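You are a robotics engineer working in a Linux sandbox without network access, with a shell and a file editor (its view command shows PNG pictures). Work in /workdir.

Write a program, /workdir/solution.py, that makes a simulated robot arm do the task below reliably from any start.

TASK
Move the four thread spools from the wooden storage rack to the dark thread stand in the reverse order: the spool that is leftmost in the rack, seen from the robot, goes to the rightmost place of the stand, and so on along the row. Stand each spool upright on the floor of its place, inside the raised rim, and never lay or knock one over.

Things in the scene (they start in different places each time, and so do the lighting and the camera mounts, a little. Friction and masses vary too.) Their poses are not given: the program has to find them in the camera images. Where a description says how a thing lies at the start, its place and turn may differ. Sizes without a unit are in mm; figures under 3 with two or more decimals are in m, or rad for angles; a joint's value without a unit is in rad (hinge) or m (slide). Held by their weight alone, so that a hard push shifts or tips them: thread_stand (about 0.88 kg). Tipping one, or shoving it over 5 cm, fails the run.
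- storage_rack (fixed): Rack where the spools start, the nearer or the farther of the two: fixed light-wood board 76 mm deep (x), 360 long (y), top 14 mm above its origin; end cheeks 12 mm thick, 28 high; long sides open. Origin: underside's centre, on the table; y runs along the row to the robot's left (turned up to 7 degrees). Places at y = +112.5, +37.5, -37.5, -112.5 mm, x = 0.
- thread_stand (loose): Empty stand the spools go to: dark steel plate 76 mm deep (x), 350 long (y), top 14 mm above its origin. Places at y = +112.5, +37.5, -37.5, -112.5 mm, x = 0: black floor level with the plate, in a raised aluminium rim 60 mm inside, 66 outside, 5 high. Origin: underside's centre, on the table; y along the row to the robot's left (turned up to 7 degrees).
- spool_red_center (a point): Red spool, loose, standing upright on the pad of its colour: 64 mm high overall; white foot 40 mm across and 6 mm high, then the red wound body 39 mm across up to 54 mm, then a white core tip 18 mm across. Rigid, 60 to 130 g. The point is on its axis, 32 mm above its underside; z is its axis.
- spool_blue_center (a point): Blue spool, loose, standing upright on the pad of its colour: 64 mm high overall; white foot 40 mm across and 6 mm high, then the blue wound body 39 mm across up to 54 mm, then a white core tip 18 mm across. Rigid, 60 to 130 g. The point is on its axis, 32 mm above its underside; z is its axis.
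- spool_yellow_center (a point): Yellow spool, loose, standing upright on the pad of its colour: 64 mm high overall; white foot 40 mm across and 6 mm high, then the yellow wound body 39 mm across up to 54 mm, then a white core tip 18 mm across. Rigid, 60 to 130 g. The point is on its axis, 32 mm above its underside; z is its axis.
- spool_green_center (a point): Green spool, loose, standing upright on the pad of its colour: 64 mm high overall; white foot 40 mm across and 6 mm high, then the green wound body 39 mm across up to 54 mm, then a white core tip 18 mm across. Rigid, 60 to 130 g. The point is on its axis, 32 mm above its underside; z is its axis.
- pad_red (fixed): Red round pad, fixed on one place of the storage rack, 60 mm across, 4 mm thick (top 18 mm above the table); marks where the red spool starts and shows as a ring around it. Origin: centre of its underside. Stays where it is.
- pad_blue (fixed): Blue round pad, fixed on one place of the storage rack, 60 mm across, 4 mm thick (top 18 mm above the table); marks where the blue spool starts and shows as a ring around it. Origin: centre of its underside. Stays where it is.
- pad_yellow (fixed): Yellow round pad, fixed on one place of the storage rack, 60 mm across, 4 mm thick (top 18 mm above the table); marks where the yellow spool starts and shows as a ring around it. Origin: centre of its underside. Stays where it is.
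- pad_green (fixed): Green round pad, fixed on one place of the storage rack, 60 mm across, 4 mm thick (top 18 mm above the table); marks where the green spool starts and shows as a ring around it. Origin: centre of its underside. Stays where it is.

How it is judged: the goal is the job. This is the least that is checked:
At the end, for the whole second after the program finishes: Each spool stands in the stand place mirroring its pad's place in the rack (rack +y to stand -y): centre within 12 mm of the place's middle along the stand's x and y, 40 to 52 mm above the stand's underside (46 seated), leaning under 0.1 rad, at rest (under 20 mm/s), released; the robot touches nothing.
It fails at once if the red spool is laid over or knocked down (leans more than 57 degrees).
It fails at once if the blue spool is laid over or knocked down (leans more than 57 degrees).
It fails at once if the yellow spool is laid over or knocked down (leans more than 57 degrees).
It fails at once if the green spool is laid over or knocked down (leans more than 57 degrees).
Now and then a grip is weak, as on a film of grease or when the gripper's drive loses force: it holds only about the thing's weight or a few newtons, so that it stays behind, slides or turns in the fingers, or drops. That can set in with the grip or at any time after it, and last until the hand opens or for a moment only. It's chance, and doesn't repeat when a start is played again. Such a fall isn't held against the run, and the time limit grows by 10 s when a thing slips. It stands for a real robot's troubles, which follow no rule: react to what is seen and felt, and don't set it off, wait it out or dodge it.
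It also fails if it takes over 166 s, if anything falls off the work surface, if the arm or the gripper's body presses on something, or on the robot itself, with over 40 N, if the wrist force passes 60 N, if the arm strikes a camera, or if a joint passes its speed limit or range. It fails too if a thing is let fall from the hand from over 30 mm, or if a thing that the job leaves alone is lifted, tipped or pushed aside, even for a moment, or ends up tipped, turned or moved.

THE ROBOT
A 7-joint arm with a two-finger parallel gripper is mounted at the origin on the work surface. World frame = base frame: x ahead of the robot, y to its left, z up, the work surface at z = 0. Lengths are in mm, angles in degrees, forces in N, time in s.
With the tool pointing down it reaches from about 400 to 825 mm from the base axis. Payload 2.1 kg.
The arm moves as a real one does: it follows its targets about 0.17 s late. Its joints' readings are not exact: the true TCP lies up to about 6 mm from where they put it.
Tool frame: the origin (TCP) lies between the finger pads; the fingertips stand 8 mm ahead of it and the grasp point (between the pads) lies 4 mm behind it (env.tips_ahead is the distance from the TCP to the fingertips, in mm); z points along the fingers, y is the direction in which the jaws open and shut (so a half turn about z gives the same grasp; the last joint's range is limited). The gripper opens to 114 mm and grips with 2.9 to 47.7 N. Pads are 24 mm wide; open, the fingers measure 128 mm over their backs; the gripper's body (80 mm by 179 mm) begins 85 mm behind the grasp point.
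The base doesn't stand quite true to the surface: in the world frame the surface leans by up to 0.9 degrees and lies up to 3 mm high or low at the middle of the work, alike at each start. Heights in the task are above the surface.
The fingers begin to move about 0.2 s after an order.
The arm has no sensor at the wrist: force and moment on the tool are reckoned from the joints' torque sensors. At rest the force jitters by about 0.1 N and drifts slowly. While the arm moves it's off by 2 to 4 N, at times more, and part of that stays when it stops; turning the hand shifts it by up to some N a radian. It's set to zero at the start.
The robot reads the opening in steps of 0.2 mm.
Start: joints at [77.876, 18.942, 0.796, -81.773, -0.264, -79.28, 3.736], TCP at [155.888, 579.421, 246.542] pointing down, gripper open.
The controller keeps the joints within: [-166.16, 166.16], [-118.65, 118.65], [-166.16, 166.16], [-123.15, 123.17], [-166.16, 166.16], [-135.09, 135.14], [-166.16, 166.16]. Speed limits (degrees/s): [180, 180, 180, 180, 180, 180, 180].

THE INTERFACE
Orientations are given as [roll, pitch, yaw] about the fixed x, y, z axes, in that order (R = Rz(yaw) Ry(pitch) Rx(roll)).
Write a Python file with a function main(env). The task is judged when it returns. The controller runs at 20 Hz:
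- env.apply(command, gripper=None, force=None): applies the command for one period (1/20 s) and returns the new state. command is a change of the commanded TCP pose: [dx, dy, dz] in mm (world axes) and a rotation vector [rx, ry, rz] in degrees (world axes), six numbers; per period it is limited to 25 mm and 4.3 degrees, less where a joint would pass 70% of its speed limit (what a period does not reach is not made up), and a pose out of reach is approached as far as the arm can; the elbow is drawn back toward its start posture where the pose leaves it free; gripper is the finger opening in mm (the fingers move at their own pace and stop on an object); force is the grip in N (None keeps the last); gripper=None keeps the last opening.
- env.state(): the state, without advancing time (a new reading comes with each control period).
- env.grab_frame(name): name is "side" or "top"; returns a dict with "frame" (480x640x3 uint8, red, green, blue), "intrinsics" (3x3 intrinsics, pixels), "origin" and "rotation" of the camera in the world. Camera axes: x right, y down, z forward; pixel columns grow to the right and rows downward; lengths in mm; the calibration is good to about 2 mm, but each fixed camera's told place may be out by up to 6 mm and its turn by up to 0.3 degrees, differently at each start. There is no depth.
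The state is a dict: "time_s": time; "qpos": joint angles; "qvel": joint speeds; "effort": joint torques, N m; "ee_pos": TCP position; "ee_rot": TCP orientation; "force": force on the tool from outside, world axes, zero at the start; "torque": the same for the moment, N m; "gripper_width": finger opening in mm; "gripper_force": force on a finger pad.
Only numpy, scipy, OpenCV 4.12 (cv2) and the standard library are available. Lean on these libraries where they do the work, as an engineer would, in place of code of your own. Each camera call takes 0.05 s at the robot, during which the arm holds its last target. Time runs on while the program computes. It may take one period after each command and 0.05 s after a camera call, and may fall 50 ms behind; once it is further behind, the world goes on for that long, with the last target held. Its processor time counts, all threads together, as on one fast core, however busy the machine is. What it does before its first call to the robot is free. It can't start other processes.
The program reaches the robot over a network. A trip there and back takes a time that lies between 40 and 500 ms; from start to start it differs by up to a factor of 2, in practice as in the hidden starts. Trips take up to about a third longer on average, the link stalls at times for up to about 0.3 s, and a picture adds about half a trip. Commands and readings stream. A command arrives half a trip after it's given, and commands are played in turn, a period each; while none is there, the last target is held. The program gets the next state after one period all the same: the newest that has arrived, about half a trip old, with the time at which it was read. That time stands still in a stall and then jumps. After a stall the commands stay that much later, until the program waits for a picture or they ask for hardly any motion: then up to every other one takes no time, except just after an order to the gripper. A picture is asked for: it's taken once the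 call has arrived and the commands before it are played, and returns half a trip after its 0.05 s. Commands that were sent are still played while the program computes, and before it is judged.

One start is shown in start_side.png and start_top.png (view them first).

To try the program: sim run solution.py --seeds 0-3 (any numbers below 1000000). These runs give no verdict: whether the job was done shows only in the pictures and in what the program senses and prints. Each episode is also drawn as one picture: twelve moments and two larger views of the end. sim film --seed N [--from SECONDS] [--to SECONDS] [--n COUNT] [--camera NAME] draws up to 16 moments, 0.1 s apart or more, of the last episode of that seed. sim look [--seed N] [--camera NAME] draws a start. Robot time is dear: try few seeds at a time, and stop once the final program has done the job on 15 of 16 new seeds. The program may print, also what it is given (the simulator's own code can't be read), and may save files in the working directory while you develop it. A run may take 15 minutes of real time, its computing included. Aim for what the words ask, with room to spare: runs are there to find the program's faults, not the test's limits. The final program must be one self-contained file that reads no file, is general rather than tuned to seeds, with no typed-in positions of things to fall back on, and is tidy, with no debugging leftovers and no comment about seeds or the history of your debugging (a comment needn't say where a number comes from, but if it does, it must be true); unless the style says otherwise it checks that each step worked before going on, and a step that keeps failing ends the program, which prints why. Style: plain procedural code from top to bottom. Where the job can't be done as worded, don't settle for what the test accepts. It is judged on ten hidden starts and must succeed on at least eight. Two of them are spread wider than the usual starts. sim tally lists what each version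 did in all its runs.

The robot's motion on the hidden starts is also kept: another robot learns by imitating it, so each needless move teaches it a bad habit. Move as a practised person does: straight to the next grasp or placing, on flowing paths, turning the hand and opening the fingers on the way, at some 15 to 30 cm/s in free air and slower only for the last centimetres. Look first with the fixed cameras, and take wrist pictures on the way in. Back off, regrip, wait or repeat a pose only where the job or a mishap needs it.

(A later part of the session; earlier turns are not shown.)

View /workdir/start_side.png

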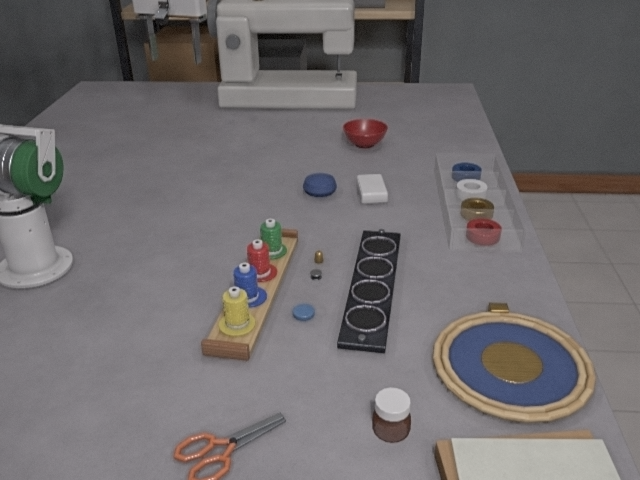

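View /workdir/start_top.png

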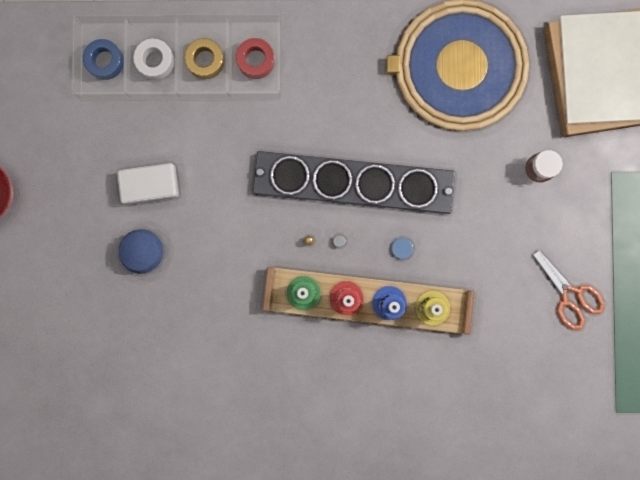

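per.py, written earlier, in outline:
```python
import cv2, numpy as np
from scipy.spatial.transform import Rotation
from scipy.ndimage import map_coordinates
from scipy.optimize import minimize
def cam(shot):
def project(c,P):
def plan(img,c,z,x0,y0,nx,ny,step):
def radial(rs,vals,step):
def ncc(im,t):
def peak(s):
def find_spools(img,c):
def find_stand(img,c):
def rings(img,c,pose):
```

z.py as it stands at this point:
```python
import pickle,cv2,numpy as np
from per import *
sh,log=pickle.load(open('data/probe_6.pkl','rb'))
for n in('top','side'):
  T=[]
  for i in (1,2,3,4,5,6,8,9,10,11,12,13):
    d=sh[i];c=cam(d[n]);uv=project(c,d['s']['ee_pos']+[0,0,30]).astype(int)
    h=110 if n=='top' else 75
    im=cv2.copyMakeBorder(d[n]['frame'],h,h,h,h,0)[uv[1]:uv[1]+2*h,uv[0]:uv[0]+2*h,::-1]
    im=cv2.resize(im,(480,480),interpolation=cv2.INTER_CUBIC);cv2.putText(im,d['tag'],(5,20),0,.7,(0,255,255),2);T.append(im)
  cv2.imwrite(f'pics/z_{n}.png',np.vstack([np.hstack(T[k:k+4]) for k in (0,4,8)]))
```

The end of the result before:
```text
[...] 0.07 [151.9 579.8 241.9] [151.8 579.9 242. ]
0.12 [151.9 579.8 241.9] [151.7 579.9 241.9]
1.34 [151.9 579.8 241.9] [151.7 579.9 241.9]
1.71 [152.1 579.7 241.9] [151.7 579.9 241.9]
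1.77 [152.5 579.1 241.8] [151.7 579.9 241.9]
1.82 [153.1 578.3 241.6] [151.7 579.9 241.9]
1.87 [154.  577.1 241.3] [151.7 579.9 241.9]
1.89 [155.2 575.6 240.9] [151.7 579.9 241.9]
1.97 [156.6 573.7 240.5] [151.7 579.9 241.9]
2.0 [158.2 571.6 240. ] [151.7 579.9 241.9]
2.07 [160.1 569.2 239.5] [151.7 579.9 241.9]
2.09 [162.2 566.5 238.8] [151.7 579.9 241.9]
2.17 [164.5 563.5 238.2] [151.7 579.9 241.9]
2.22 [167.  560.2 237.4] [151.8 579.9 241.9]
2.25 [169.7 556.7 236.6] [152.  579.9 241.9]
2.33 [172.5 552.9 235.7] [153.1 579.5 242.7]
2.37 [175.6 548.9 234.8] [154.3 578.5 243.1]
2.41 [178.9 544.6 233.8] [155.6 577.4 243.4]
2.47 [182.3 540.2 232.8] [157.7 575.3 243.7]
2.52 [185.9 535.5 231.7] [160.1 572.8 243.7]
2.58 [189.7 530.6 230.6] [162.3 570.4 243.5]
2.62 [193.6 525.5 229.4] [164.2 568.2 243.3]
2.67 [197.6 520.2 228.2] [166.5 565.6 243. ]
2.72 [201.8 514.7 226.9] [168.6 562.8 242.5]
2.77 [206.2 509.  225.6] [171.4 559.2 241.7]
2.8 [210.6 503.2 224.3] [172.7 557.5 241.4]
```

```bash
cd /workdir; cat > hand2.py <<'E'
import pickle,cv2,numpy as np,time
from per import *
np.set_printoptions(precision=1,suppress=True,linewidth=200)
sh,log=pickle.load(open('data/probe_6.pkl','rb'))
def hand(shot,s,h,a,b):
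    c=cam(shot);g=shot['frame'].min(2).astype(np.float32)
    E=[(t*b,e*y,t,0) for t in(1,-1) for e in(1,-1) for y in np.arange(42,a-9,3.)]+[(x,e*a,0,e) for e in(1,-1) for x in np.arange(-10,11,1.5)]
    E=np.array(E);R=Rotation.from_euler('xyz',s['ee_rot'],degrees=True)
    gr=np.arange(-22,22.1,1.);sft=np.stack([*np.meshgrid(gr,gr,indexing='ij'),np.zeros((45,45))],-1).reshape(-1,1,3)
    def f(k):
        W=R.apply(np.c_[E[:,:2]+k*E[:,2:],np.full(len(E),-h)])+s['ee_pos']
        return cv2.remap(g,project(c,W+sft).astype(np.float32),None,cv2.INTER_LINEAR)
    S=np.tanh((f(1.2)-f(-1.2))/40).mean(1).reshape(45,45)
    p,sc=peak(S);S2=S.copy();i,j=p.round().astype(int);S2[:,max(j-3,0):j+4]=0;S3=S.copy();S3[max(i-3,0):i+4]=0
    return p-22,sc,S2.max(),S3.max()
for h,a,b in((190,86,19.6),(195,85.4,19.5),(200,84.8,19.4),(205,84.3,19.3)):
  print(h)
  for d in sh[1:]:
    if d['tag'] in('closed','open','touch'):continue
    t=time.time();r=hand(d['top'],d['s'],h,a,b);print(d['tag'],d['s']['ee_pos'],r[0],np.round(np.array(r[1:])*100),round(time.time()-t,3))
t=sh[-1]['top'];c=cam(t);st=rings(t['frame'],c,find_stand(t['frame'],c)[1:]);print(st,find_spools(t['frame'],c),c[2])
E
python3 hand2.py
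```

```text
190
hover [461.7 180.  109.2] [4.8 4.7] [78. 36. 46.] 0.025
down [461.7 180.1  54.5] [4.8 4.6] [79. 35. 46.] 0.02
lift [461.7 180.  149.6] [4.9 4.7] [81. 36. 50.] 0.02
above [582.3  76.2  66.5] [5.7 4.4] [78. 33. 46.] 0.019
hover [433.4 -43.9 109.6] [5.5 4.1] [73. 42. 41.] 0.019
down [433.4 -43.8  54.6] [5.7 4.2] [73. 41. 42.] 0.02
lift [433.4 -43.5 149.6] [5.6 3.5] [69. 38. 41.] 0.019
above [570.7 300.9  66.7] [4.5 4.9] [67. 32. 41.] 0.02
end [403.7 399.3 204.4] [9.2 4. ] [30.  1. 30.] 0.02
195
hover [461.7 180.  109.2] [4.9 3.9] [79. 36. 47.] 0.019
down [461.7 180.1  54.5] [5.  3.8] [81. 36. 47.] 0.02
lift [461.7 180.  149.6] [5.  3.8] [82. 35. 50.] 0.019
above [582.3  76.2  66.5] [5.2 4.2] [81. 34. 47.] 0.02
hover [433.4 -43.9 109.6] [5.8 4.5] [73. 43. 40.] 0.02
down [433.4 -43.8  54.6] [5.9 4.5] [72. 43. 42.] 0.02
lift [433.4 -43.5 149.6] [5.8 3.7] [70. 39. 42.] 0.02
above [570.7 300.9  66.7] [4.1 3.5] [65. 33. 37.] 0.02
end [403.7 399.3 204.4] [17.2  2. ] [29.  1. 29.] 0.02
200
hover [461.7 180.  109.2] [5.1 3. ] [79. 35. 47.] 0.02
down [461.7 180.1  54.5] [5.1 3. ] [80. 37. 47.] 0.02
lift [461.7 180.  149.6] [5.1 2.9] [83. 36. 50.] 0.02
above [582.3  76.2  66.5] [4.5 4. ] [81. 35. 49.] 0.019
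hover [433.4 -43.9 109.6] [6.1 4.9] [74. 42. 41.] 0.019
down [433.4 -43.8  54.6] [6.2 5. ] [74. 43. 43.] 0.019
lift [433.4 -43.5 149.6] [6.1 4.4] [71. 40. 41.] 0.021
above [570.7 300.9  66.7] [3.6 2. ] [66. 32. 40.] 0.02
end [403.7 399.3 204.4] [-13.9  -1. ] [29.  1. 29.] 0.021
205
hover [461.7 180.  109.2] [5.2 2.2] [79. 35. 46.] 0.022
down [461.7 180.1  54.5] [5.2 2.3] [79. 37. 45.] 0.021
lift [461.7 180.  149.6] [5.2 2.1] [82. 36. 49.] 0.021
above [582.3  76.2  66.5] [4.  3.9] [80. 34. 48.] 0.02
hover [433.4 -43.9 109.6] [6.3 5.5] [74. 42. 40.] 0.02
down [433.4 -43.8  54.6] [6.4 5.4] [73. 43. 41.] 0.021
lift [433.4 -43.5 149.6] [6.3 4.6] [70. 39. 42.] 0.02
above [570.7 300.9  66.7] [3.2 0.7] [66. 32. 39.] 0.021
end [403.7 399.3 204.4] [-2.4 -3. ] [30.  1. 30.] 0.021
[576.4 188.9   5.2] {'red': (array([452.9, 108.3]), np.float32(0.9580148)), 'yellow': (array([591.7,  77.5]), np.float32(0.9086277)), 'green': (array([437.7, -38.9]), np.float32(0.21736406)), 'blue': (array([446.9,  36.2]), np.float32(0.95880693))} [ 475.    34.3 1199.5]
```

```bash
cd /workdir; cat > solution.py <<'E'
"""Move four thread spools from the rack to the stand, in reverse order.

Things are located with the top camera. The same camera measures where the hand
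really is, which cancels the errors of its calibration and of the joint readings.
Lengths are in mm, forces in N, times in s.
"""
import cv2
import numpy as np
from scipy.spatial.transform import Rotation, Slerp

cv2.setNumThreads(1)

# The things.
HUES = {"red": 178, "yellow": 26, "green": 68, "blue": 112}
PLACES = np.array([112.5, 37.5, -37.5, -112.5])
SPOOL_HEIGHT, SPOOL_WIDTH = 64.0, 39.0
PAD_TOP, PLATE_TOP, RIM_TOP = 18.0, 14.0, 19.0

# The grey panel on the back of the gripper: half sizes and distance from the TCP.
PANEL_HALF_X, PANEL_HALF_Y, PANEL_BEHIND = 19.5, 85.6, 193.0

# The part of the work surface that is searched: its corner and its size.
AREA_CORNER, AREA_SIZE = np.array([280.0, -450.0]), np.array([570.0, 950.0])

# Grasping and moving.
GRIP_HEIGHT = 35.0      # TCP above the spool's underside, so that it hangs upright
OPENING, GRIP_FORCE = 70.0, 15.0
TRAVEL_Z = 112.0        # the fingertips clear standing spools
CARRY_Z = 132.0         # a held spool clears standing spools
PERIOD, SPEED, ACCELERATION = 0.05, 280.0, 700.0
TURN_SPEED = np.radians(55)
TOUCH_FORCE = 4.0
MAX_TRIES = 4


class Failure(Exception):
    """The job cannot go on."""


# ---------------------------------------------------------------- seeing

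def camera_of(shot):
    turn = Rotation.from_euler("xyz", shot["rotation"], degrees=True).as_matrix()
    return np.asarray(shot["intrinsics"]), turn, np.asarray(shot["origin"], float)


def project(shot, points):
    intrinsics, turn, origin = camera_of(shot)
    rays = (points - origin) @ turn @ intrinsics.T
    return rays[..., :2] / rays[..., 2:]


def sample(image, shot, points):
    """Values of the image at a two-dimensional array of world points."""
    return cv2.remap(image, project(shot, points).astype(np.float32), None, cv2.INTER_LINEAR)


def plan_view(shot, z, step):
    """The picture mapped onto the level plane at height z; rows run along x, columns along y."""
    intrinsics, turn, origin = camera_of(shot)
    x, y = AREA_CORNER - origin[:2]
    to_pixel = intrinsics @ turn.T @ np.array([[0, step, x], [step, 0, y], [0, 0, z - origin[2]]])
    rows, columns = (AREA_SIZE / step).astype(int)
    return cv2.warpPerspective(shot["frame"], to_pixel, (columns, rows),
                               flags=cv2.INTER_LINEAR | cv2.WARP_INVERSE_MAP,
                               borderMode=cv2.BORDER_REPLICATE)


def whiteness(image):
    return cv2.min(cv2.min(image[..., 0], image[..., 1]), image[..., 2]).astype(np.float32)


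def colour_mask(image, colour):
    hue, saturation, _ = cv2.split(cv2.cvtColor(image, cv2.COLOR_RGB2HSV))
    near = np.abs((np.arange(256) - HUES[colour] + 90) % 180 - 90) < 14
    return (near[hue] & (saturation > 80)).astype(np.float32)


def round_pattern(radii, values, step):
    axis = np.arange(-int(radii[-1] / step), int(radii[-1] / step) + 1) * step
    return np.interp(np.hypot(*np.meshgrid(axis, axis)), radii, values).astype(np.float32)


def match(image, pattern):
    padded = cv2.copyMakeBorder(image, *[len(pattern) // 2] * 4, cv2.BORDER_REPLICATE)
    return cv2.matchTemplate(padded, pattern, cv2.TM_CCOEFF_NORMED)


def peak(scores):
    """Row and column of the highest score, to a fraction of a cell, and that score."""
    _, best, _, (column, row) = cv2.minMaxLoc(scores[1:-1, 1:-1])
    lines = scores[row:row + 3, column + 1], scores[row + 1, column:column + 3]
    fraction = [0.5 * (a - c) / min(a - 2 * b + c, -1e-6) for a, b, c in lines]
    return np.array([row, column]) + 1 + np.clip(fraction, -0.5, 0.5), best


def find_tips(shot):
    """Core tips of upright spools (a white ring on a coloured body), as if on a pad."""
    step, z = 1.5, PAD_TOP + SPOOL_HEIGHT
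    view = plan_view(shot, z, step)
    ring = match(whiteness(view), round_pattern([0, 2.5, 5, 8, 10.5, 13], [0, 0, 1, 1, 0.1, 0.1], step))
    shoulder = round_pattern([0, 10, 11, 16, 17], [0, 0, 1, 1, 0], step)
    tips = {}
    for colour in HUES:
        share = cv2.filter2D(colour_mask(view, colour), -1, shoulder / shoulder.sum())
        cell, score = peak(ring * (cv2.dilate(share, np.ones((5, 5))) > 0.5))
        if score > 0.65:
            tips[colour] = np.append(AREA_CORNER + cell * step, z)
    return tips


def find_places(shot):
    """Middles of the stand's four rims, from the robot's left to its right."""
    step = 2.0
    rim = match(whiteness(plan_view(shot, RIM_TOP, step)),
                round_pattern([0, 28.5, 31.5, 34.5, 37], [0, 0, 1, 0.15, 0.15], step))
    best_score, places = 0.4, None
    for yaw in np.radians(np.arange(-16, 16.1, 0.5)):
        row = np.outer(PLACES, [-np.sin(yaw), np.cos(yaw)])
        shifted = [cv2.warpAffine(rim, np.float32([[1, 0, -y], [0, 1, -x]]), rim.shape[::-1])
                   for x, y in row / step]
        cell, score = peak(sum(shifted) / len(shifted))
        if score > best_score:
            best_score, places = score, AREA_CORNER + cell * step + row
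    return places


def find_hand_offset(shot, state):
    """Where the top camera sees the hand, less where the joints put it; None if not seen."""
    edge = [(side * PANEL_HALF_X, end * y, side, 0) for side in (1, -1) for end in (1, -1)
            for y in np.arange(42, PANEL_HALF_Y - 9, 3)]
    edge += [(x, end * PANEL_HALF_Y, 0, end) for end in (1, -1) for x in np.arange(-10, 11, 1.5)]
    spots, outward = np.hsplit(np.array(edge), 2)
    reach = 24
    axis = np.arange(-reach, reach + 1.0)
    shifts = np.stack(np.meshgrid(axis, axis, [0], indexing="ij"), -1).reshape(-1, 1, 3)
    turn = Rotation.from_euler("xyz", state["ee_rot"], degrees=True)
    white = whiteness(shot["frame"])
    behind = np.full(len(spots), -PANEL_BEHIND)
    frame, panel = (sample(white, shot, turn.apply(np.c_[spots + by * outward, behind]) + state["ee_pos"] + shifts)
                    for by in (1.2, -1.2))
    cell, score = peak(np.tanh((frame - panel) / 40).mean(axis=1).reshape(len(axis), -1))
    return (np.append(cell - reach, 0), score)


# ---------------------------------------------------------------- moving

def pointing_down(yaw):
    return Rotation.from_euler("xyz", [180, 0, yaw], degrees=True)


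def command(arm, position, turn, **grip):
    """Send one period's target, given in the frame of the joint readings."""
    change = np.r_[position - arm["position"], (turn * arm["turn"].inv()).as_rotvec(degrees=True)]
    arm.update(position=position, turn=turn, state=arm["env"].apply(change, **grip))
    return arm["state"]


def hold(arm, seconds, **grip):
    for _ in range(round(seconds / PERIOD)):
        command(arm, arm["position"], arm["turn"], **grip)


def rounded_path(corners):
    """Points 1 mm apart along a line through the corners, with the bends rounded off."""
    corners = [c for i, c in enumerate(corners) if i == 0 or np.linalg.norm(c - corners[i - 1]) > 0.01]
    t = np.linspace(0, 1, 40)[:, None]
    points = [corners[0]]
    for before, corner, after in zip(corners, corners[1:], corners[2:]):
        ends = []
        for leg in (before - corner, after - corner):
            length = np.linalg.norm(leg)
            steep = abs(leg[2]) > 0.7 * length
            ends.append(corner + leg / length * (min(45, 0.8 * length) if steep else min(55, 0.5 * length)))
        points.extend((1 - t) ** 2 * ends[0] + 2 * t * (1 - t) * corner + t ** 2 * ends[1])
    points = np.array(points + [corners[-1]])
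    along = np.r_[0, np.cumsum(np.linalg.norm(np.diff(points, axis=0), axis=1))]
    even = np.linspace(0, along[-1], int(along[-1]) + 4)
    return np.column_stack([np.interp(even, along, column) for column in points.T])


def move(arm, corners, turn=None, end_speed=0.0, keep_on=None, **grip):
    """Flow through the corners (camera frame). Brakes and returns False if keep_on(state) fails."""
    path = rounded_path([arm["position"]] + [np.asarray(c, float) - arm["offset"] for c in corners])
    gap = max(np.linalg.norm(path[1] - path[0]), 1e-6)
    turns = Slerp([0, 1], Rotation.concatenate([arm["turn"], arm["turn"] if turn is None else turn]))
    angle = (turns(1) * turns(0).inv()).magnitude()
    bend = np.linalg.norm(np.gradient(np.gradient(path, gap, axis=0), gap, axis=0), axis=1)
    speed = np.minimum(SPEED, np.sqrt(1.5 * ACCELERATION / (bend + 1e-9)))
    speed = np.minimum(speed, TURN_SPEED * gap * len(path) / (1.5 * angle + 1e-9))
    speed[0], speed[-1] = 0, end_speed
    for i in range(1, len(path)):
        speed[i] = min(speed[i], np.sqrt(speed[i - 1] ** 2 + 2 * ACCELERATION * gap))
    for i in range(len(path) - 2, -1, -1):
        speed[i] = min(speed[i], np.sqrt(speed[i + 1] ** 2 + ACCELERATION * gap))
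    times = np.r_[0, np.cumsum(2 * gap / (speed[1:] + speed[:-1]))]
    tick = times[-1] / np.ceil(times[-1] / PERIOD)
    now, going = 0.0, True
    while now < times[-1] - 1e-6 and tick > 1e-6:
        now += tick
        share = np.interp(now, times, np.linspace(0, 1, len(path)))
        position = np.array([np.interp(now, times, column) for column in path.T])
        state = command(arm, position, turns(np.clip(share ** 2 * (3 - 2 * share), 0, 1)), **grip)
        going = going and (keep_on is None or keep_on(state))
        if not going:
            tick -= PERIOD / 5
    return going


def arc_to(arm, goal, height):
    """Corners of a path that rises to the height, crosses and comes down on the goal."""
    here = arm["position"] + arm["offset"]
    rise = [np.append(here[:2], height)] if here[2] < height - 5 else []
    return rise + [np.append(goal[:2], height), goal]


# ---------------------------------------------------------------- the job

def holds_spool(state):
    return abs(state["gripper_width"] - SPOOL_WIDTH) < 4


def measure_hand(arm):
    hold(arm, 0.2)
    shot = arm["env"].grab_frame("top")
    hold(arm, PERIOD)
    state = arm["state"]
    offset, score = find_hand_offset(shot, state)
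    print("hand", offset.round(1), round(score, 2), (state["ee_pos"] - arm["position"]).round(1))
    arm.update(offset=offset, position=np.array(state["ee_pos"]))


def grasp(arm):
    for _ in range(40):
        state = command(arm, arm["position"], arm["turn"], gripper=0, force=GRIP_FORCE)
        if state["gripper_force"] > 0.6 * GRIP_FORCE or state["gripper_width"] < 10:
            break
    return holds_spool(state)


def set_down(arm, expected_z):
    free = arm["state"]["force"][2]
    for _ in range(60):
        state = arm["state"]
        if state["force"][2] - free > TOUCH_FORCE or state["ee_pos"][2] < expected_z - 9:
            break
        z = max(arm["position"][2] - 1.0, min(state["ee_pos"][2] - 5, arm["position"][2]), expected_z - 12)
        if state["ee_pos"][2] > expected_z + 4:
            free = state["force"][2]
            z = max(arm["position"][2] - 1.0, expected_z - 1)
        command(arm, np.append(arm["position"][:2], z), arm["turn"])
    print("touch", state["time_s"], state["ee_pos"].round(1), round(state["ee_pos"][2] - expected_z, 1), state["force"][2] - free)
    command(arm, np.append(arm["position"][:2], state["ee_pos"][2]), arm["turn"])


def release(arm):
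    for _ in range(30):
        if command(arm, arm["position"], arm["turn"], gripper=OPENING)["gripper_width"] > SPOOL_WIDTH + 3:
            break


def main(env):
    state = env.state()
    arm = {"env": env, "state": state, "offset": np.zeros(3), "position": np.array(state["ee_pos"]),
           "turn": pointing_down(state["ee_rot"][2])}
    shot = env.grab_frame("top")
    env.grab_frame("side")
    tips, places = find_tips(shot), find_places(shot)
    row = sorted(tips, key=lambda colour: -tips[colour][1])
    goals = dict(zip(row, places[::-1]))
    first = True
    for colour in [row[i] for i in (1, 2, 0, 3)]:
        spot = np.append(tips[colour][:2], PAD_TOP + GRIP_HEIGHT)
        if first:
            move(arm, [np.append(spot[:2], TRAVEL_Z)], pointing_down(90), gripper=OPENING)
            measure_hand(arm)
            move(arm, [spot + [0, 0, 35], spot])
            first = False
        else:
            move(arm, arc_to(arm, spot, TRAVEL_Z))
        ok = grasp(arm)
        print(colour, "grasp", ok, arm["state"]["time_s"], arm["state"]["ee_pos"].round(1))
        seat = np.append(goals[colour], PLATE_TOP + GRIP_HEIGHT)
        ok = ok and move(arm, arc_to(arm, seat + [0, 0, 7], CARRY_Z), end_speed=20, keep_on=holds_spool)
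        if not ok:
            print("lost", colour, arm["state"]["time_s"])
            hold(arm, 0.5)
            continue
        set_down(arm, seat[2])
        release(arm)
        env.grab_frame("side")
    move(arm, arc_to(arm, np.array([places[0][0] - 30, places[0][1] + 140, 150]), 150))
    hold(arm, 0.2)
    shot = env.grab_frame("top")
    env.grab_frame("side")
    origin = shot["origin"]
    print(find_places(shot) - places)
    for colour, tip in find_tips(shot).items():
        tip = origin + (tip - origin) * (78 - origin[2]) / (82 - origin[2])
        print(colour, (tip[:2] - goals[colour]).round(1))
E
cat > wrap.txt <<'E'

_main=main
def main(env):
    import pickle,os,time
    class P:
        tips_ahead=8.
        log=[];shots=[]
        def state(s): return env.state()
        def apply(s,c,**k):
            r=env.apply(c,**k); s.log.append((np.array(c),k,r)); return r
        def grab_frame(s,n):
            f=env.grab_frame(n); s.shots.append((n,f,env.state())); return f
    p=P()
    try: _main(p)
    finally:
        fn='data/run_%d.pkl'%(time.time()*1000%1e8); pickle.dump((p.log,p.shots),open(fn,'wb')); print(fn)
E
cat solution.py wrap.txt > dev.py; sim run dev.py --seeds 1-4
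```

```text
seed 1: ran (34.17 s, 0.58 s of it while the program computed)
  peaks (forces smoothed over 0.04 s; joint_speed as a share of its limit): {'wrist_N': 24.12, 'joint_speed': 0.23}
  printed:
    hand [-6.1 11.4  0. ] 0.44 [3.7 0.1 4.4]
    yellow grasp True 6.2083 [636.4 112.5  52.6]
    touch 9.0083 [437.7 128.5  48.7] -0.3 6.267910718477773
    green grasp True 12.5333 [644.5  44.7  53.3]
    touch 15.6333 [438.9 203.5  48.1] -0.9 8.068325325272287
    red grasp True 19.0583 [627.3 193.5  53.5]
    touch 21.7417 [436.6  53.6  51. ] 2.0 10.636119136640922
    blue grasp True 25.3333 [652.5 -34.7  53.2]
    touch 28.9333 [440.4 278.7  46.7] -2.3 5.413586074621774
    [[0.10085095 0.06447255]
     [0.10085095 0.06447255]
     [0.10085095 0.06447255]
     [0.10085095 0.06447255]]
    red [ 3.4 -0.7]
    yellow [ 2.6 -1.2]
    green [ 2.  -1.5]
    blue [ 1.4 -1.8]
    data/run_20939146.pkl
seed 2: ran (34.13 s, 0.55 s of it while the program computed)
  peaks (forces smoothed over 0.04 s; joint_speed as a share of its limit): {'wrist_N': 13.28, 'joint_speed': 0.24}
  printed:
    hand [5.6 4.6 0. ] 0.84 [ 3.8 -0.   4.2]
    red grasp True 6.2583 [559.6  59.4  52.6]
    touch 9.0083 [688.3  96.4  47.9] -1.1 7.030550592078828
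    green grasp True 12.3833 [550.4 -18.4  53.6]
    touch 15.4917 [696.2 171.1  47.6] -1.4 5.494574041379824
    blue grasp True 18.8167 [563.9 134.   53.7]
    touch 21.45 [680.5  21.8  50.4] 1.4 4.779774114358749
    yellow grasp True 25.15 [539.8 -89.6  53.6]
    touch 28.8583 [704.  245.7  46.2] -2.8 4.311101287753063
    [[-140.12568445 -110.89685833]
     [-140.77629074 -110.82560535]
     [-141.42689703 -110.75435238]
     [-142.07750331 -110.6830994 ]]
    red [2.5 1. ]
    yellow [1.2 3. ]
    green [1.9 1.9]
    blue [2.8 0.3]
    data/run_20940864.pkl
seed 3: stopped at 33.00 s: the program stopped with an error, or used up its computing time (33.0 s, 0.32 s of it while the program computed)
  peaks (forces smoothed over 0.04 s; joint_speed as a share of its limit): {'wrist_N': 22.47, 'joint_speed': 0.24}
  printed:
    Traceback (most recent call last):
      File "/workdir/dev.py", line 314, in main
        try: _main(p)
             ~~~~~^^^
      File "/workdir/dev.py", line 297, in main
        print(find_places(shot) - places)
              ~~~~~~~~~~~~~~~~~~^~~~~~~~
    TypeError: unsupported operand type(s) for -: 'NoneType' and 'float'
    hand [1.5 1.2 0. ] 0.5 [3.8 0.1 4.2]
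    green grasp True 6.575 [645.1 -43.6  52.4]
    touch 9.55 [ 414.5 -132.    49.1] 0.1 4.024708641697972
    red grasp True 13.1167 [ 647.5 -121.4   53.6]
    touch 16.2583 [420.9 -57.1  45.2] -3.8 4.356504546210152
    blue grasp True 19.8 [645.6  32.9  53.8]
    touch 22.7583 [ 407.8 -206.8   52.5] 3.5 11.920064410903054
    yellow grasp True 26.2583 [ 649.8 -198.7   53.6]
    touch 29.5333 [427.4  17.7  47.8] -1.2 6.983592500351534
    data/run_20946560.pkl
seed 4: ran (35.8 s, 0.59 s of it while the program computed)
  peaks (forces smoothed over 0.04 s; joint_speed as a share of its limit): {'wrist_N': 23.74, 'joint_speed': 0.24}
  printed:
    hand [-4.4  3.4  0. ] 0.47 [ 4.1 -0.   4. ]
    yellow grasp True 7.025 [636.2 -45.7  52.5]
    touch 9.8667 [458.7 -67.5  49. ] 0.0 4.317045270935919
    red grasp True 13.4917 [ 641.  -127.    53.7]
    touch 16.5917 [457.4   7.6  48.7] -0.3 6.037825100070898
    green grasp True 20.175 [625.6  26.4  53.9]
    touch 22.875 [ 460.2 -142.5   51.8] 2.8 6.612782972927581
    blue grasp True 26.5333 [ 646.8 -196.8   53.8]
    touch 30.1417 [455.9  82.6  47.4] -1.6 9.749392351055585
    [[0.0291675  0.09947945]
     [0.0291675  0.09947945]
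     [0.0291675  0.09947945]
     [0.0291675  0.09947945]]
    red [ 2.  -0.5]
    yellow [ 2.2 -0.4]
    green [ 2.4 -0.3]
    blue [ 1.6 -0.7]
    data/run_20936764.pkl
seed 1 drawn, picture: /workdir/pics/film_11_1.png
seed 2 drawn, picture: /workdir/pics/film_11_2.png
seed 3 drawn, picture: /workdir/pics/film_11_3.png
seed 4 drawn, picture: /workdir/pics/film_11_4.png
4 run
```

View /workdir/pics/film_11_3.png

```bash
cd /workdir; cat > z.py <<'E'
import pickle,cv2,numpy as np,glob
from solution import *
T=[];U=[]
for f in sorted(glob.glob('data/run_*')):
    log,sh=pickle.load(open(f,'rb'))
    n,s,st=sh[2];uv=project(s,st['ee_pos']+[0,0,190]).astype(int);h=100
    T.append(cv2.resize(cv2.copyMakeBorder(s['frame'],h,h,h,h,0)[uv[1]:uv[1]+2*h,uv[0]:uv[0]+2*h,::-1],(480,480),interpolation=cv2.INTER_CUBIC))
    U.append(cv2.resize(sh[-2][1]['frame'][...,::-1],(480,360)))
cv2.imwrite('pics/z.png',np.vstack([np.hstack(T),np.hstack(U)]))
import matplotlib
E
python3 z.py
```

View /workdir/pics/z.png

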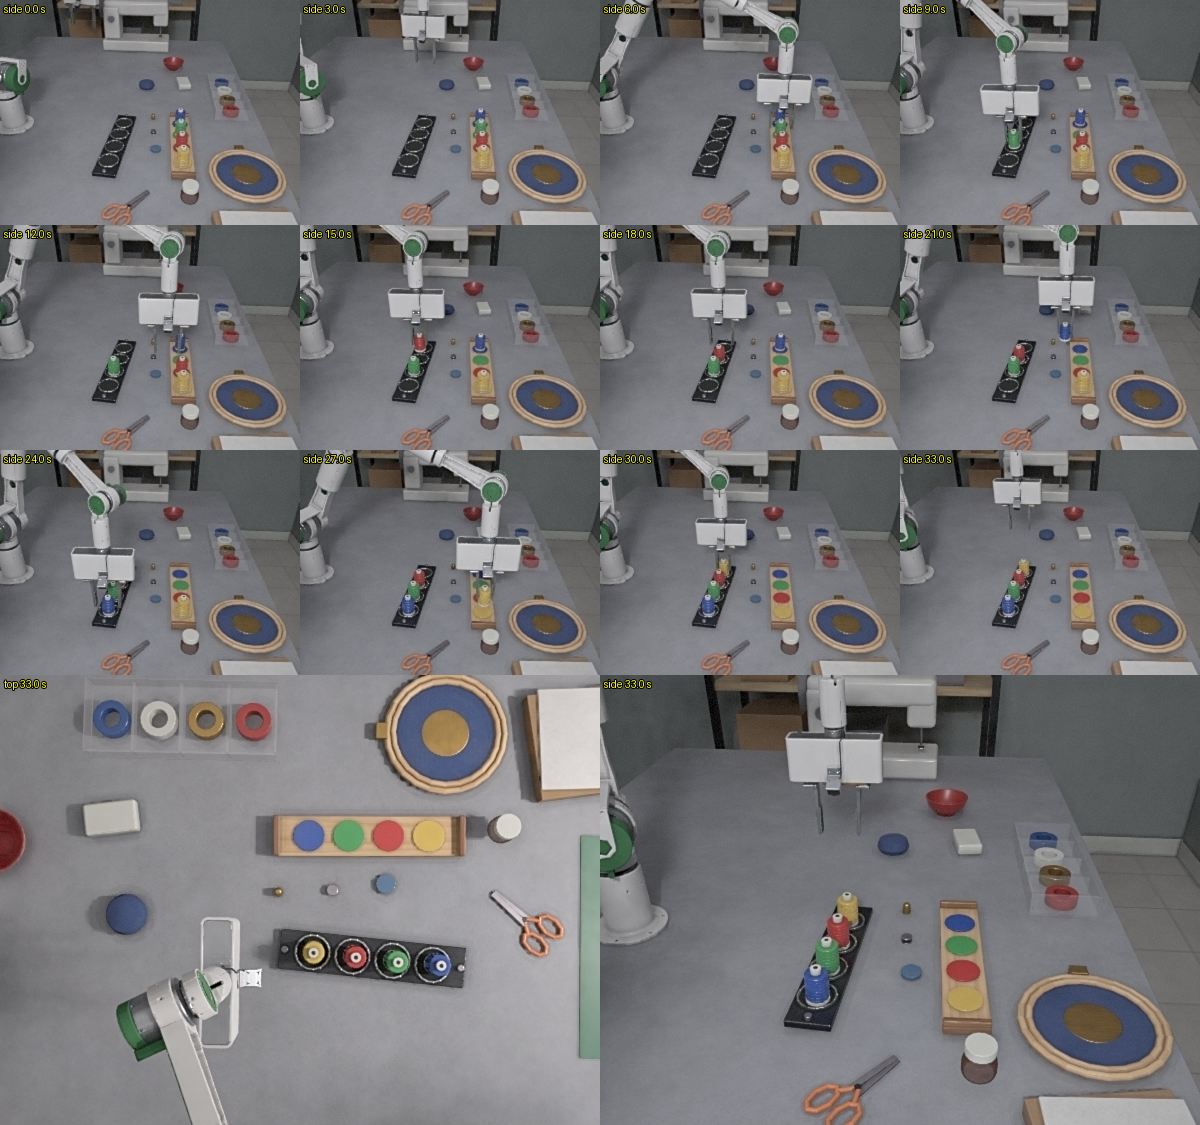

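```text
Traceback (most recent call last):
  File "/workdir/z.py", line 10, in <module>
    import matplotlib
ModuleNotFoundError: No module named 'matplotlib'
```

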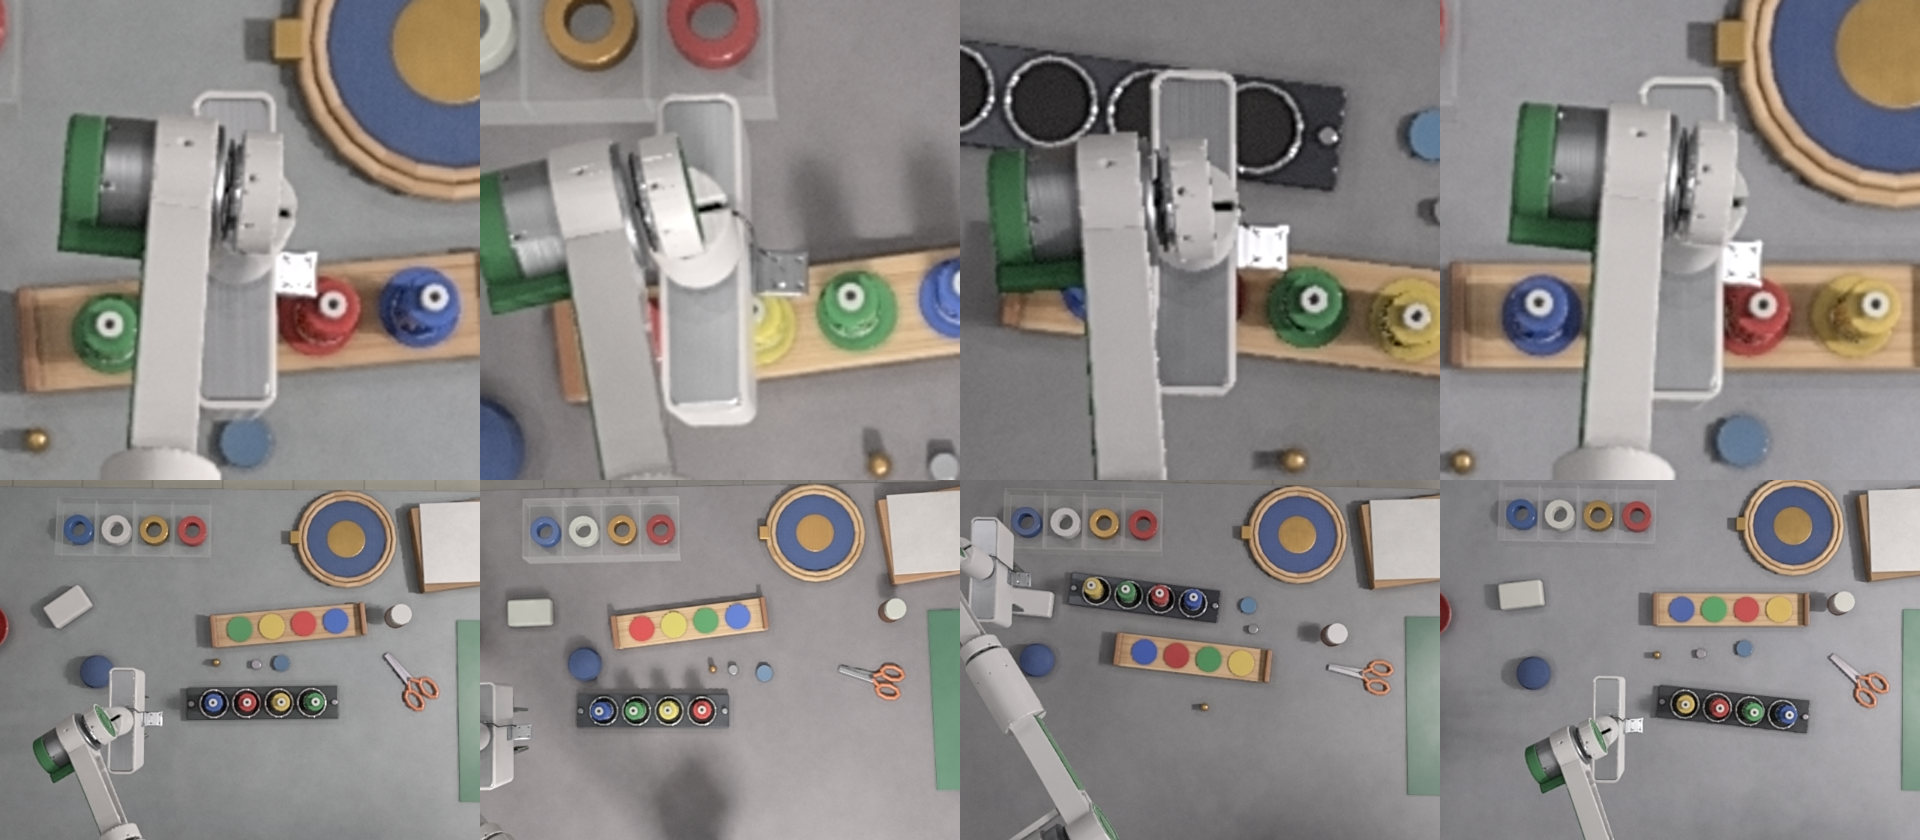

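```bash
cd /workdir; cat > an.py <<'E'
import pickle,cv2,numpy as np,glob,sys
import solution as S
np.set_printoptions(precision=1,suppress=True,linewidth=200)
pk=S.peak
def spy(sc):
    p,b=pk(sc);i,j=p.round().astype(int);a=sc.copy();a[:,max(j-3,0):j+4]=0;c=sc.copy();c[max(i-3,0):i+4]=0;print('  best',round(b,2),'other y',round(float(a.max()),2),'other x',round(float(c.max()),2));return p,b
S.peak=spy
for f in sorted(glob.glob('data/run_*')):
    log,sh=pickle.load(open(f,'rb'));print(S.find_hand_offset(sh[2][1],sh[2][2]))
log,sh=pickle.load(open('data/run_20946560.pkl','rb'))
p=np.array([155.9,579.4,246.5])
for c,k,s in log:
    p=p+c[:3]
    if 11.9<s['time_s']<17.6: print(round(s['time_s'],2),p,s['ee_pos'],s['force'],round(s['gripper_width'],1),round(s['gripper_force'],1),k)
E
python3 an.py
```

```text
  best 0.48 other y 0.33 other x 0.22
(array([-4.3,  3.3,  0. ]), 0.47836628556251526)
  best 0.45 other y 0.26 other x 0.27
(array([-6.1, 11.4,  0. ]), 0.4465651214122772)
  best 0.85 other y 0.34 other x 0.55
(array([5.6, 4.6, 0. ]), 0.849343478679657)
  best 0.5 other y 0.37 other x 0.21
(array([1.6, 1.2, 0. ]), 0.5037553906440735)
11.92 [ 644.2 -121.4   87.8] [ 569.3 -125.   116. ] [-0.9  0.2 -1.3] 70.0 0.0 {}
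11.97 [ 646.5 -121.3   80.8] [ 582.6 -124.4  115.9] [-1.  -1.2 -0.9] 70.0 0.0 {}
12.01 [ 647.6 -121.3   74.5] [ 593.4 -123.9  115.3] [-1.9  0.1 -1.3] 70.0 0.0 {}
12.06 [ 647.9 -121.3   68.9] [ 606.2 -123.5  113.9] [-1.2 -1.1 -1. ] 70.0 0.0 {}
12.12 [ 647.9 -121.3   64.2] [ 620.1 -123.   110.7] [ 0.1 -0.2 -0.4] 70.0 0.0 {}
12.17 [ 647.9 -121.3   60.3] [ 628.9 -122.4  106.5] [-0.1 -0.4 -0.9] 70.0 0.0 {}
12.22 [ 647.9 -121.3   57.3] [ 635.6 -121.9  101.1] [-1.8 -0.5 -0.9] 70.0 0.0 {}
12.27 [ 647.9 -121.3   55.2] [ 640.8 -121.6   94.9] [ 0.4 -0.4  0.1] 70.0 0.0 {}
12.29 [ 647.9 -121.3   54.1] [ 642.6 -121.5   91.7] [-0.2 -0.3 -0.3] 70.0 0.0 {}
12.37 [ 647.9 -121.3   53.4] [ 645.9 -121.1   81.6] [-1.3 -1.  -0.5] 70.0 0.0 {}
12.41 [ 647.9 -121.3   53.4] [ 646.9 -121.    76.6] [-0.9 -0.9 -0.4] 70.0 0.0 {'gripper': 0, 'force': 15.0}
12.47 [ 647.9 -121.3   53.4] [ 648.3 -121.2   71.1] [-1.2 -0.5 -1.5] 70.0 0.0 {'gripper': 0, 'force': 15.0}
12.52 [ 647.9 -121.3   53.4] [ 649.6 -121.4   67. ] [-1.1  0.3 -1.1] 70.0 0.0 {'gripper': 0, 'force': 15.0}
12.56 [ 647.9 -121.3   53.4] [ 650.4 -121.6   63.8] [-0.2  0.4 -1. ] 70.0 0.0 {'gripper': 0, 'force': 15.0}
12.62 [ 647.9 -121.3   53.4] [ 650.  -121.6   60.1] [ 0.2 -0.3 -2. ] 70.0 0.0 {'gripper': 0, 'force': 15.0}
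12.66 [ 647.9 -121.3   53.4] [ 649.3 -121.5   58.1] [-0.6 -1.  -1.4] 70.0 0.0 {'gripper': 0, 'force': 15.0}
12.71 [ 647.9 -121.3   53.4] [ 648.5 -121.5   56.5] [-0.9 -1.2 -1.1] 70.0 0.0 {'gripper': 0, 'force': 15.0}
12.77 [ 647.9 -121.3   53.4] [ 647.5 -121.4   55.4] [-0.9 -0.8 -0.3] 70.0 0.0 {'gripper': 0, 'force': 15.0}
12.81 [ 647.9 -121.3   53.4] [ 647.1 -121.3   54.8] [-1.4 -0.2  0.2] 69.6 0.0 {'gripper': 0, 'force': 15.0}
12.87 [ 647.9 -121.3   53.4] [ 647.5 -121.4   54.4] [-1.3  0.1 -0.2] 64.5 0.0 {'gripper': 0, 'force': 15.0}
12.91 [ 647.9 -121.3   53.4] [ 647.6 -121.4   54.2] [-1.1  0.2 -0.6] 59.6 0.0 {'gripper': 0, 'force': 15.0}
12.96 [ 647.9 -121.3   53.4] [ 647.6 -121.4   54. ] [-0.9 -0.  -0.7] 53.2 0.0 {'gripper': 0, 'force': 15.0}
12.99 [ 647.9 -121.3   53.4] [ 647.7 -121.4   53.9] [-1.1  0.1 -1. ] 48.8 0.0 {'gripper': 0, 'force': 15.0}
13.07 [ 647.9 -121.3   53.4] [ 647.4 -121.3   53.6] [-2.5  0.5 -0. ] 38.8 4.5 {'gripper': 0, 'force': 15.0}
13.12 [ 647.9 -121.3   53.4] [ 647.5 -121.4   53.6] [-1.8  0.5  0.3] 38.8 15.0 {'gripper': 0, 'force': 15.0}
13.17 [ 647.9 -121.3   54.3] [ 647.5 -121.4   53.5] [-2.   0.6  1.6] 38.8 15.0 {}
13.22 [ 647.9 -121.3   56.9] [ 647.5 -121.4   53.5] [-2.2  0.5  2.7] 38.8 15.0 {}
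13.27 [ 647.9 -121.3   61.3] [ 647.8 -121.4   53.4] [-2.   0.4  0.1] 38.8 15.0 {}
13.32 [ 647.9 -121.3   67.4] [ 647.9 -121.5   53. ] [-1.3  0.4 -0.9] 38.8 15.0 {}
13.37 [ 647.9 -121.3   75.3] [ 647.9 -121.4   52.9] [-1.2  0.6 -0.2] 38.8 15.0 {}
13.42 [ 647.9 -121.3   84.9] [ 647.9 -121.4   52.8] [-1.2  0.4 -0.2] 38.8 15.0 {}
13.45 [ 647.4 -121.1   95.9] [ 647.9 -121.4   52.8] [-1.3  0.4 -0.1] 38.8 15.0 {}
13.52 [ 645.  -120.4  106.1] [ 647.9 -121.4   52.8] [-0.9  0.2 -1.1] 38.8 15.0 {}
13.57 [ 640.6 -119.2  114.7] [ 647.7 -121.1   53.3] [-0.7  0.7 -3.5] 38.8 15.0 {}
13.62 [ 634.3 -117.4  121.5] [ 646.9 -120.7   55.6] [ 0.4  0.1 -4.2] 38.8 15.0 {}
13.65 [ 625.7 -115.   126.8] [ 645.6 -120.4   58.4] [ 0.5  0.5 -3.6] 38.8 15.0 {}
13.72 [ 614.7 -111.9  130.5] [ 643.4 -120.3   67.2] [-2.  -0.6 -4.4] 38.8 15.0 {}
13.76 [ 601.7 -108.2  132.2] [ 644.5 -120.6   74.5] [-2.  -0.3 -3.3] 38.8 15.0 {}
13.81 [ 588.3 -104.4  132.4] [ 646.4 -120.9   84.4] [-0.3 -0.4 -3. ] 38.8 15.0 {}
13.86 [ 574.8 -100.6  132.4] [ 646.1 -120.7   94.3] [ 0.5 -0.6 -4. ] 38.8 15.0 {}
13.92 [561.3 -96.8 132.4] [ 641.9 -120.1  105.4] [ 0.4 -0.2 -3. ] 38.8 15.0 {}
13.95 [547.9 -93.  132.4] [ 639.9 -119.6  111.6] [-0.2 -0.5 -2.4] 38.8 15.0 {}
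14.01 [534.4 -89.2 132.4] [ 634.4 -117.5  120.6] [ 1.6 -0.6 -2. ] 38.8 15.0 {}
14.06 [520.9 -85.4 132.4] [ 625.6 -114.8  125.9] [-0.4 -0.4 -2.2] 38.8 15.0 {}
14.12 [507.5 -81.6 132.4] [ 612.8 -111.1  130.1] [-0.2 -0.2 -2.6] 38.8 15.0 {}
14.16 [494.  -77.8 132.4] [ 603.1 -108.3  131.9] [ 0.2  0.8 -1.9] 38.8 15.0 {}
14.21 [480.7 -74.  132.4] [ 590.6 -104.7  133.2] [ 0.5 -0.7 -1.6] 38.8 15.0 {}
14.27 [468.2 -70.5 132.3] [ 575.5 -100.3  134.1] [-0.4 -1.  -3. ] 38.8 15.0 {}
14.3 [456.6 -67.2 131. ] [566.7 -97.8 134.5] [ 0.3 -0.2 -2.4] 38.8 15.0 {}
14.37 [446.1 -64.2 128.2] [548.9 -92.7 134.9] [ 0.5 -1.6 -2.6] 38.8 15.0 {}
14.41 [437.1 -61.7 123.6] [537.6 -89.6 135. ] [ 0.6 -0.9 -2.6] 38.8 15.0 {}
14.46 [430.  -59.7 117.3] [523.8 -85.7 135.2] [ 0.1  0.4 -2.2] 38.8 15.0 {}
14.51 [425.  -58.3 109.5] [509.9 -81.7 135.3] [-0.4  0.3 -2.2] 38.8 15.0 {}
14.57 [422.  -57.5 100.7] [493.4 -77.  135.3] [-0.5 -0.8 -1.9] 38.8 15.0 {}
14.62 [420.8 -57.1  92.4] [480.8 -73.4 134.9] [ 0.2 -1.7 -3.2] 38.8 15.0 {}
14.64 [420.6 -57.1  84.8] [474.8 -71.8 134.5] [-1.2 -0.8 -2.6] 38.8 15.0 {}
14.7 [420.6 -57.1  78.1] [461.6 -68.  132.6] [-0.7  0.3 -1.4] 38.8 15.0 {}
14.77 [420.6 -57.1  72.3] [448.5 -64.  128.1] [-0.7 -0.9 -2.6] 38.8 15.0 {}
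14.82 [420.6 -57.1  67.4] [440.5 -61.1 122.9] [-0.5 -1.4 -1.3] 38.8 15.0 {}
14.87 [420.6 -57.1  63.3] [434.3 -58.7 116.4] [-0.8  0.4 -1.7] 38.8 15.0 {}
14.92 [420.6 -57.1  60.2] [429.7 -57.8 109.2] [-0.7 -0.9 -2.8] 38.8 15.0 {}
14.96 [420.6 -57.1  57.9] [427.  -57.3 103.6] [-1.3  0.3 -2. ] 38.8 15.0 {}
15.02 [420.6 -57.1  56.4] [425.1 -56.7  95.5] [-1.4 -1.2 -2.2] 38.8 15.0 {}
15.07 [420.6 -57.1  55.4] [424.  -56.4  88.7] [-0.7 -1.1 -1.8] 38.8 15.0 {}
15.12 [420.6 -57.1  54.4] [423.4 -56.2  82.5] [ 0.6 -0.9 -1.7] 38.8 15.0 {}
15.17 [420.6 -57.1  53.4] [423.2 -56.3  76.8] [ 0.3  0.3 -1.4] 38.8 15.0 {}
15.21 [420.6 -57.1  52.4] [422.9 -56.4  72.5] [-1.3 -0.4 -0.9] 38.8 15.0 {}
15.27 [420.6 -57.1  51.4] [422.3 -56.8  67.1] [-0.5  0.3 -1.8] 38.8 15.0 {}
15.32 [420.6 -57.1  50.4] [421.8 -57.4  63.5] [-1.1  0.4 -1.7] 38.8 15.0 {}
15.37 [420.6 -57.1  49.4] [421.4 -58.1  60.7] [ 0.  -1.1 -1.3] 38.8 15.0 {}
15.41 [420.6 -57.1  48.4] [421.2 -57.9  58.9] [-0.1 -1.  -2. ] 38.8 15.0 {}
15.47 [420.6 -57.1  48.4] [421.1 -57.7  56.8] [ 0.2 -0.8 -2.7] 38.8 15.0 {}
15.52 [420.6 -57.1  48.4] [421.  -57.5  55.4] [ 0.4 -0.5 -2.4] 38.8 15.0 {}
15.55 [420.6 -57.1  48.4] [421.  -57.5  54.5] [-0.2 -0.8 -2.5] 38.8 15.0 {}
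15.62 [420.6 -57.1  48.4] [420.9 -57.3  52.8] [-0.2  0.1 -1. ] 38.8 15.0 {}
15.66 [420.6 -57.1  48.2] [420.8 -57.3  51.8] [ 0.5 -0.3 -0.8] 38.8 15.0 {}
15.72 [420.6 -57.1  47.2] [420.8 -57.2  50.6] [ 1.1 -0.5 -1.9] 38.8 15.0 {}
15.77 [420.6 -57.1  46.2] [420.7 -57.1  49.7] [ 1.5 -0.1 -1.7] 38.8 15.0 {}
15.82 [420.6 -57.1  45.2] [420.6 -57.   49.2] [ 1.1 -0.7 -0.9] 38.8 15.0 {}
15.87 [420.6 -57.1  44.6] [420.7 -57.   48.9] [ 0.9 -0.7 -1.3] 38.8 15.0 {}
15.91 [420.6 -57.1  44.3] [420.7 -57.   48.7] [ 1.  -0.7 -1.1] 38.8 15.0 {}
15.95 [420.6 -57.1  44.2] [420.7 -57.   48.7] [ 0.7 -0.8  0.3] 38.8 15.0 {}
16.01 [420.6 -57.1  44.1] [420.8 -57.   48.5] [ 0.7 -0.7  1.2] 38.8 15.0 {}
16.06 [420.6 -57.1  43.9] [420.9 -57.1  48.1] [ 0.  -1.   0.9] 38.8 15.0 {}
16.12 [420.6 -57.1  43.5] [420.9 -57.1  47.2] [-0.7 -1.   1.1] 38.8 15.0 {}
16.15 [420.6 -57.1  42.6] [420.9 -57.1  46.6] [-0.6 -1.   1. ] 38.8 15.0 {}
16.22 [420.6 -57.1  42.1] [420.9 -57.1  45.7] [-0.8 -0.8  1.5] 38.8 15.0 {}
16.26 [420.6 -57.1  41.1] [420.9 -57.1  45.2] [-0.8 -0.5  1.9] 38.8 15.0 {}
16.32 [420.6 -57.1  45.7] [420.9 -57.1  44.8] [-0.6 -0.6  1.6] 38.8 15.0 {}
16.36 [420.6 -57.1  45.7] [420.9 -57.1  44.6] [-0.6 -0.9  1.5] 38.8 15.0 {'gripper': 70.0}
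16.42 [420.6 -57.1  45.7] [420.9 -57.1  44.2] [-0.9 -0.8  1.9] 38.8 15.0 {'gripper': 70.0}
16.47 [420.6 -57.1  45.7] [420.9 -57.1  43.8] [-0.9 -0.8  1.6] 38.8 15.0 {'gripper': 70.0}
16.51 [420.6 -57.1  45.7] [420.9 -57.1  43.3] [-0.8 -0.8  1.4] 38.8 15.0 {'gripper': 70.0}
16.57 [420.6 -57.1  45.7] [420.9 -57.   42.7] [-0.6 -0.5  0.5] 38.8 15.0 {'gripper': 70.0}
16.62 [420.6 -57.1  45.7] [420.8 -57.   42.7] [-0.9 -0.5 -0.9] 38.8 15.0 {'gripper': 70.0}
16.67 [420.6 -57.1  45.7] [420.8 -57.   42.7] [-1.  -0.5 -0.8] 38.8 15.0 {'gripper': 70.0}
16.72 [420.6 -57.1  45.7] [420.8 -57.   42.7] [-0.8 -0.6 -1.2] 38.8 15.0 {'gripper': 70.0}
16.77 [420.6 -57.1  45.7] [420.6 -57.   42.9] [-1.3 -0.6 -0.9] 39.2 0.0 {'gripper': 70.0}
16.82 [420.6 -57.1  45.7] [420.  -57.   43.2] [-1.3 -0.6 -1.4] 43.2 0.0 {'gripper': 70.0}
17.25 [420.6 -57.1  46.6] [419.5 -56.9  45.3] [-0.1  0.8 -1. ] 70.0 0.0 {}
17.29 [420.6 -57.1  49.1] [419.7 -56.9  45.4] [-0.1  0.5 -0.9] 70.0 0.0 {}
17.33 [420.6 -57.1  53.4] [419.9 -56.9  45.5] [-0.3  0.6 -1. ] 70.0 0.0 {}
17.41 [420.6 -57.1  59.4] [420.1 -57.   45.6] [-0.9  0.9 -0.6] 70.0 0.0 {}
17.46 [420.6 -57.1  67.1] [420.2 -57.   45.6] [-0.8  0.7 -0.8] 70.0 0.0 {}
17.49 [421.2 -56.8  76.6] [420.3 -57.   45.7] [-0.8  0.9 -0.9] 70.0 0.0 {}
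17.55 [423.6 -55.9  86.5] [420.4 -56.9  46.1] [-0.6  0.6 -1.6] 70.0 0.0 {}
```

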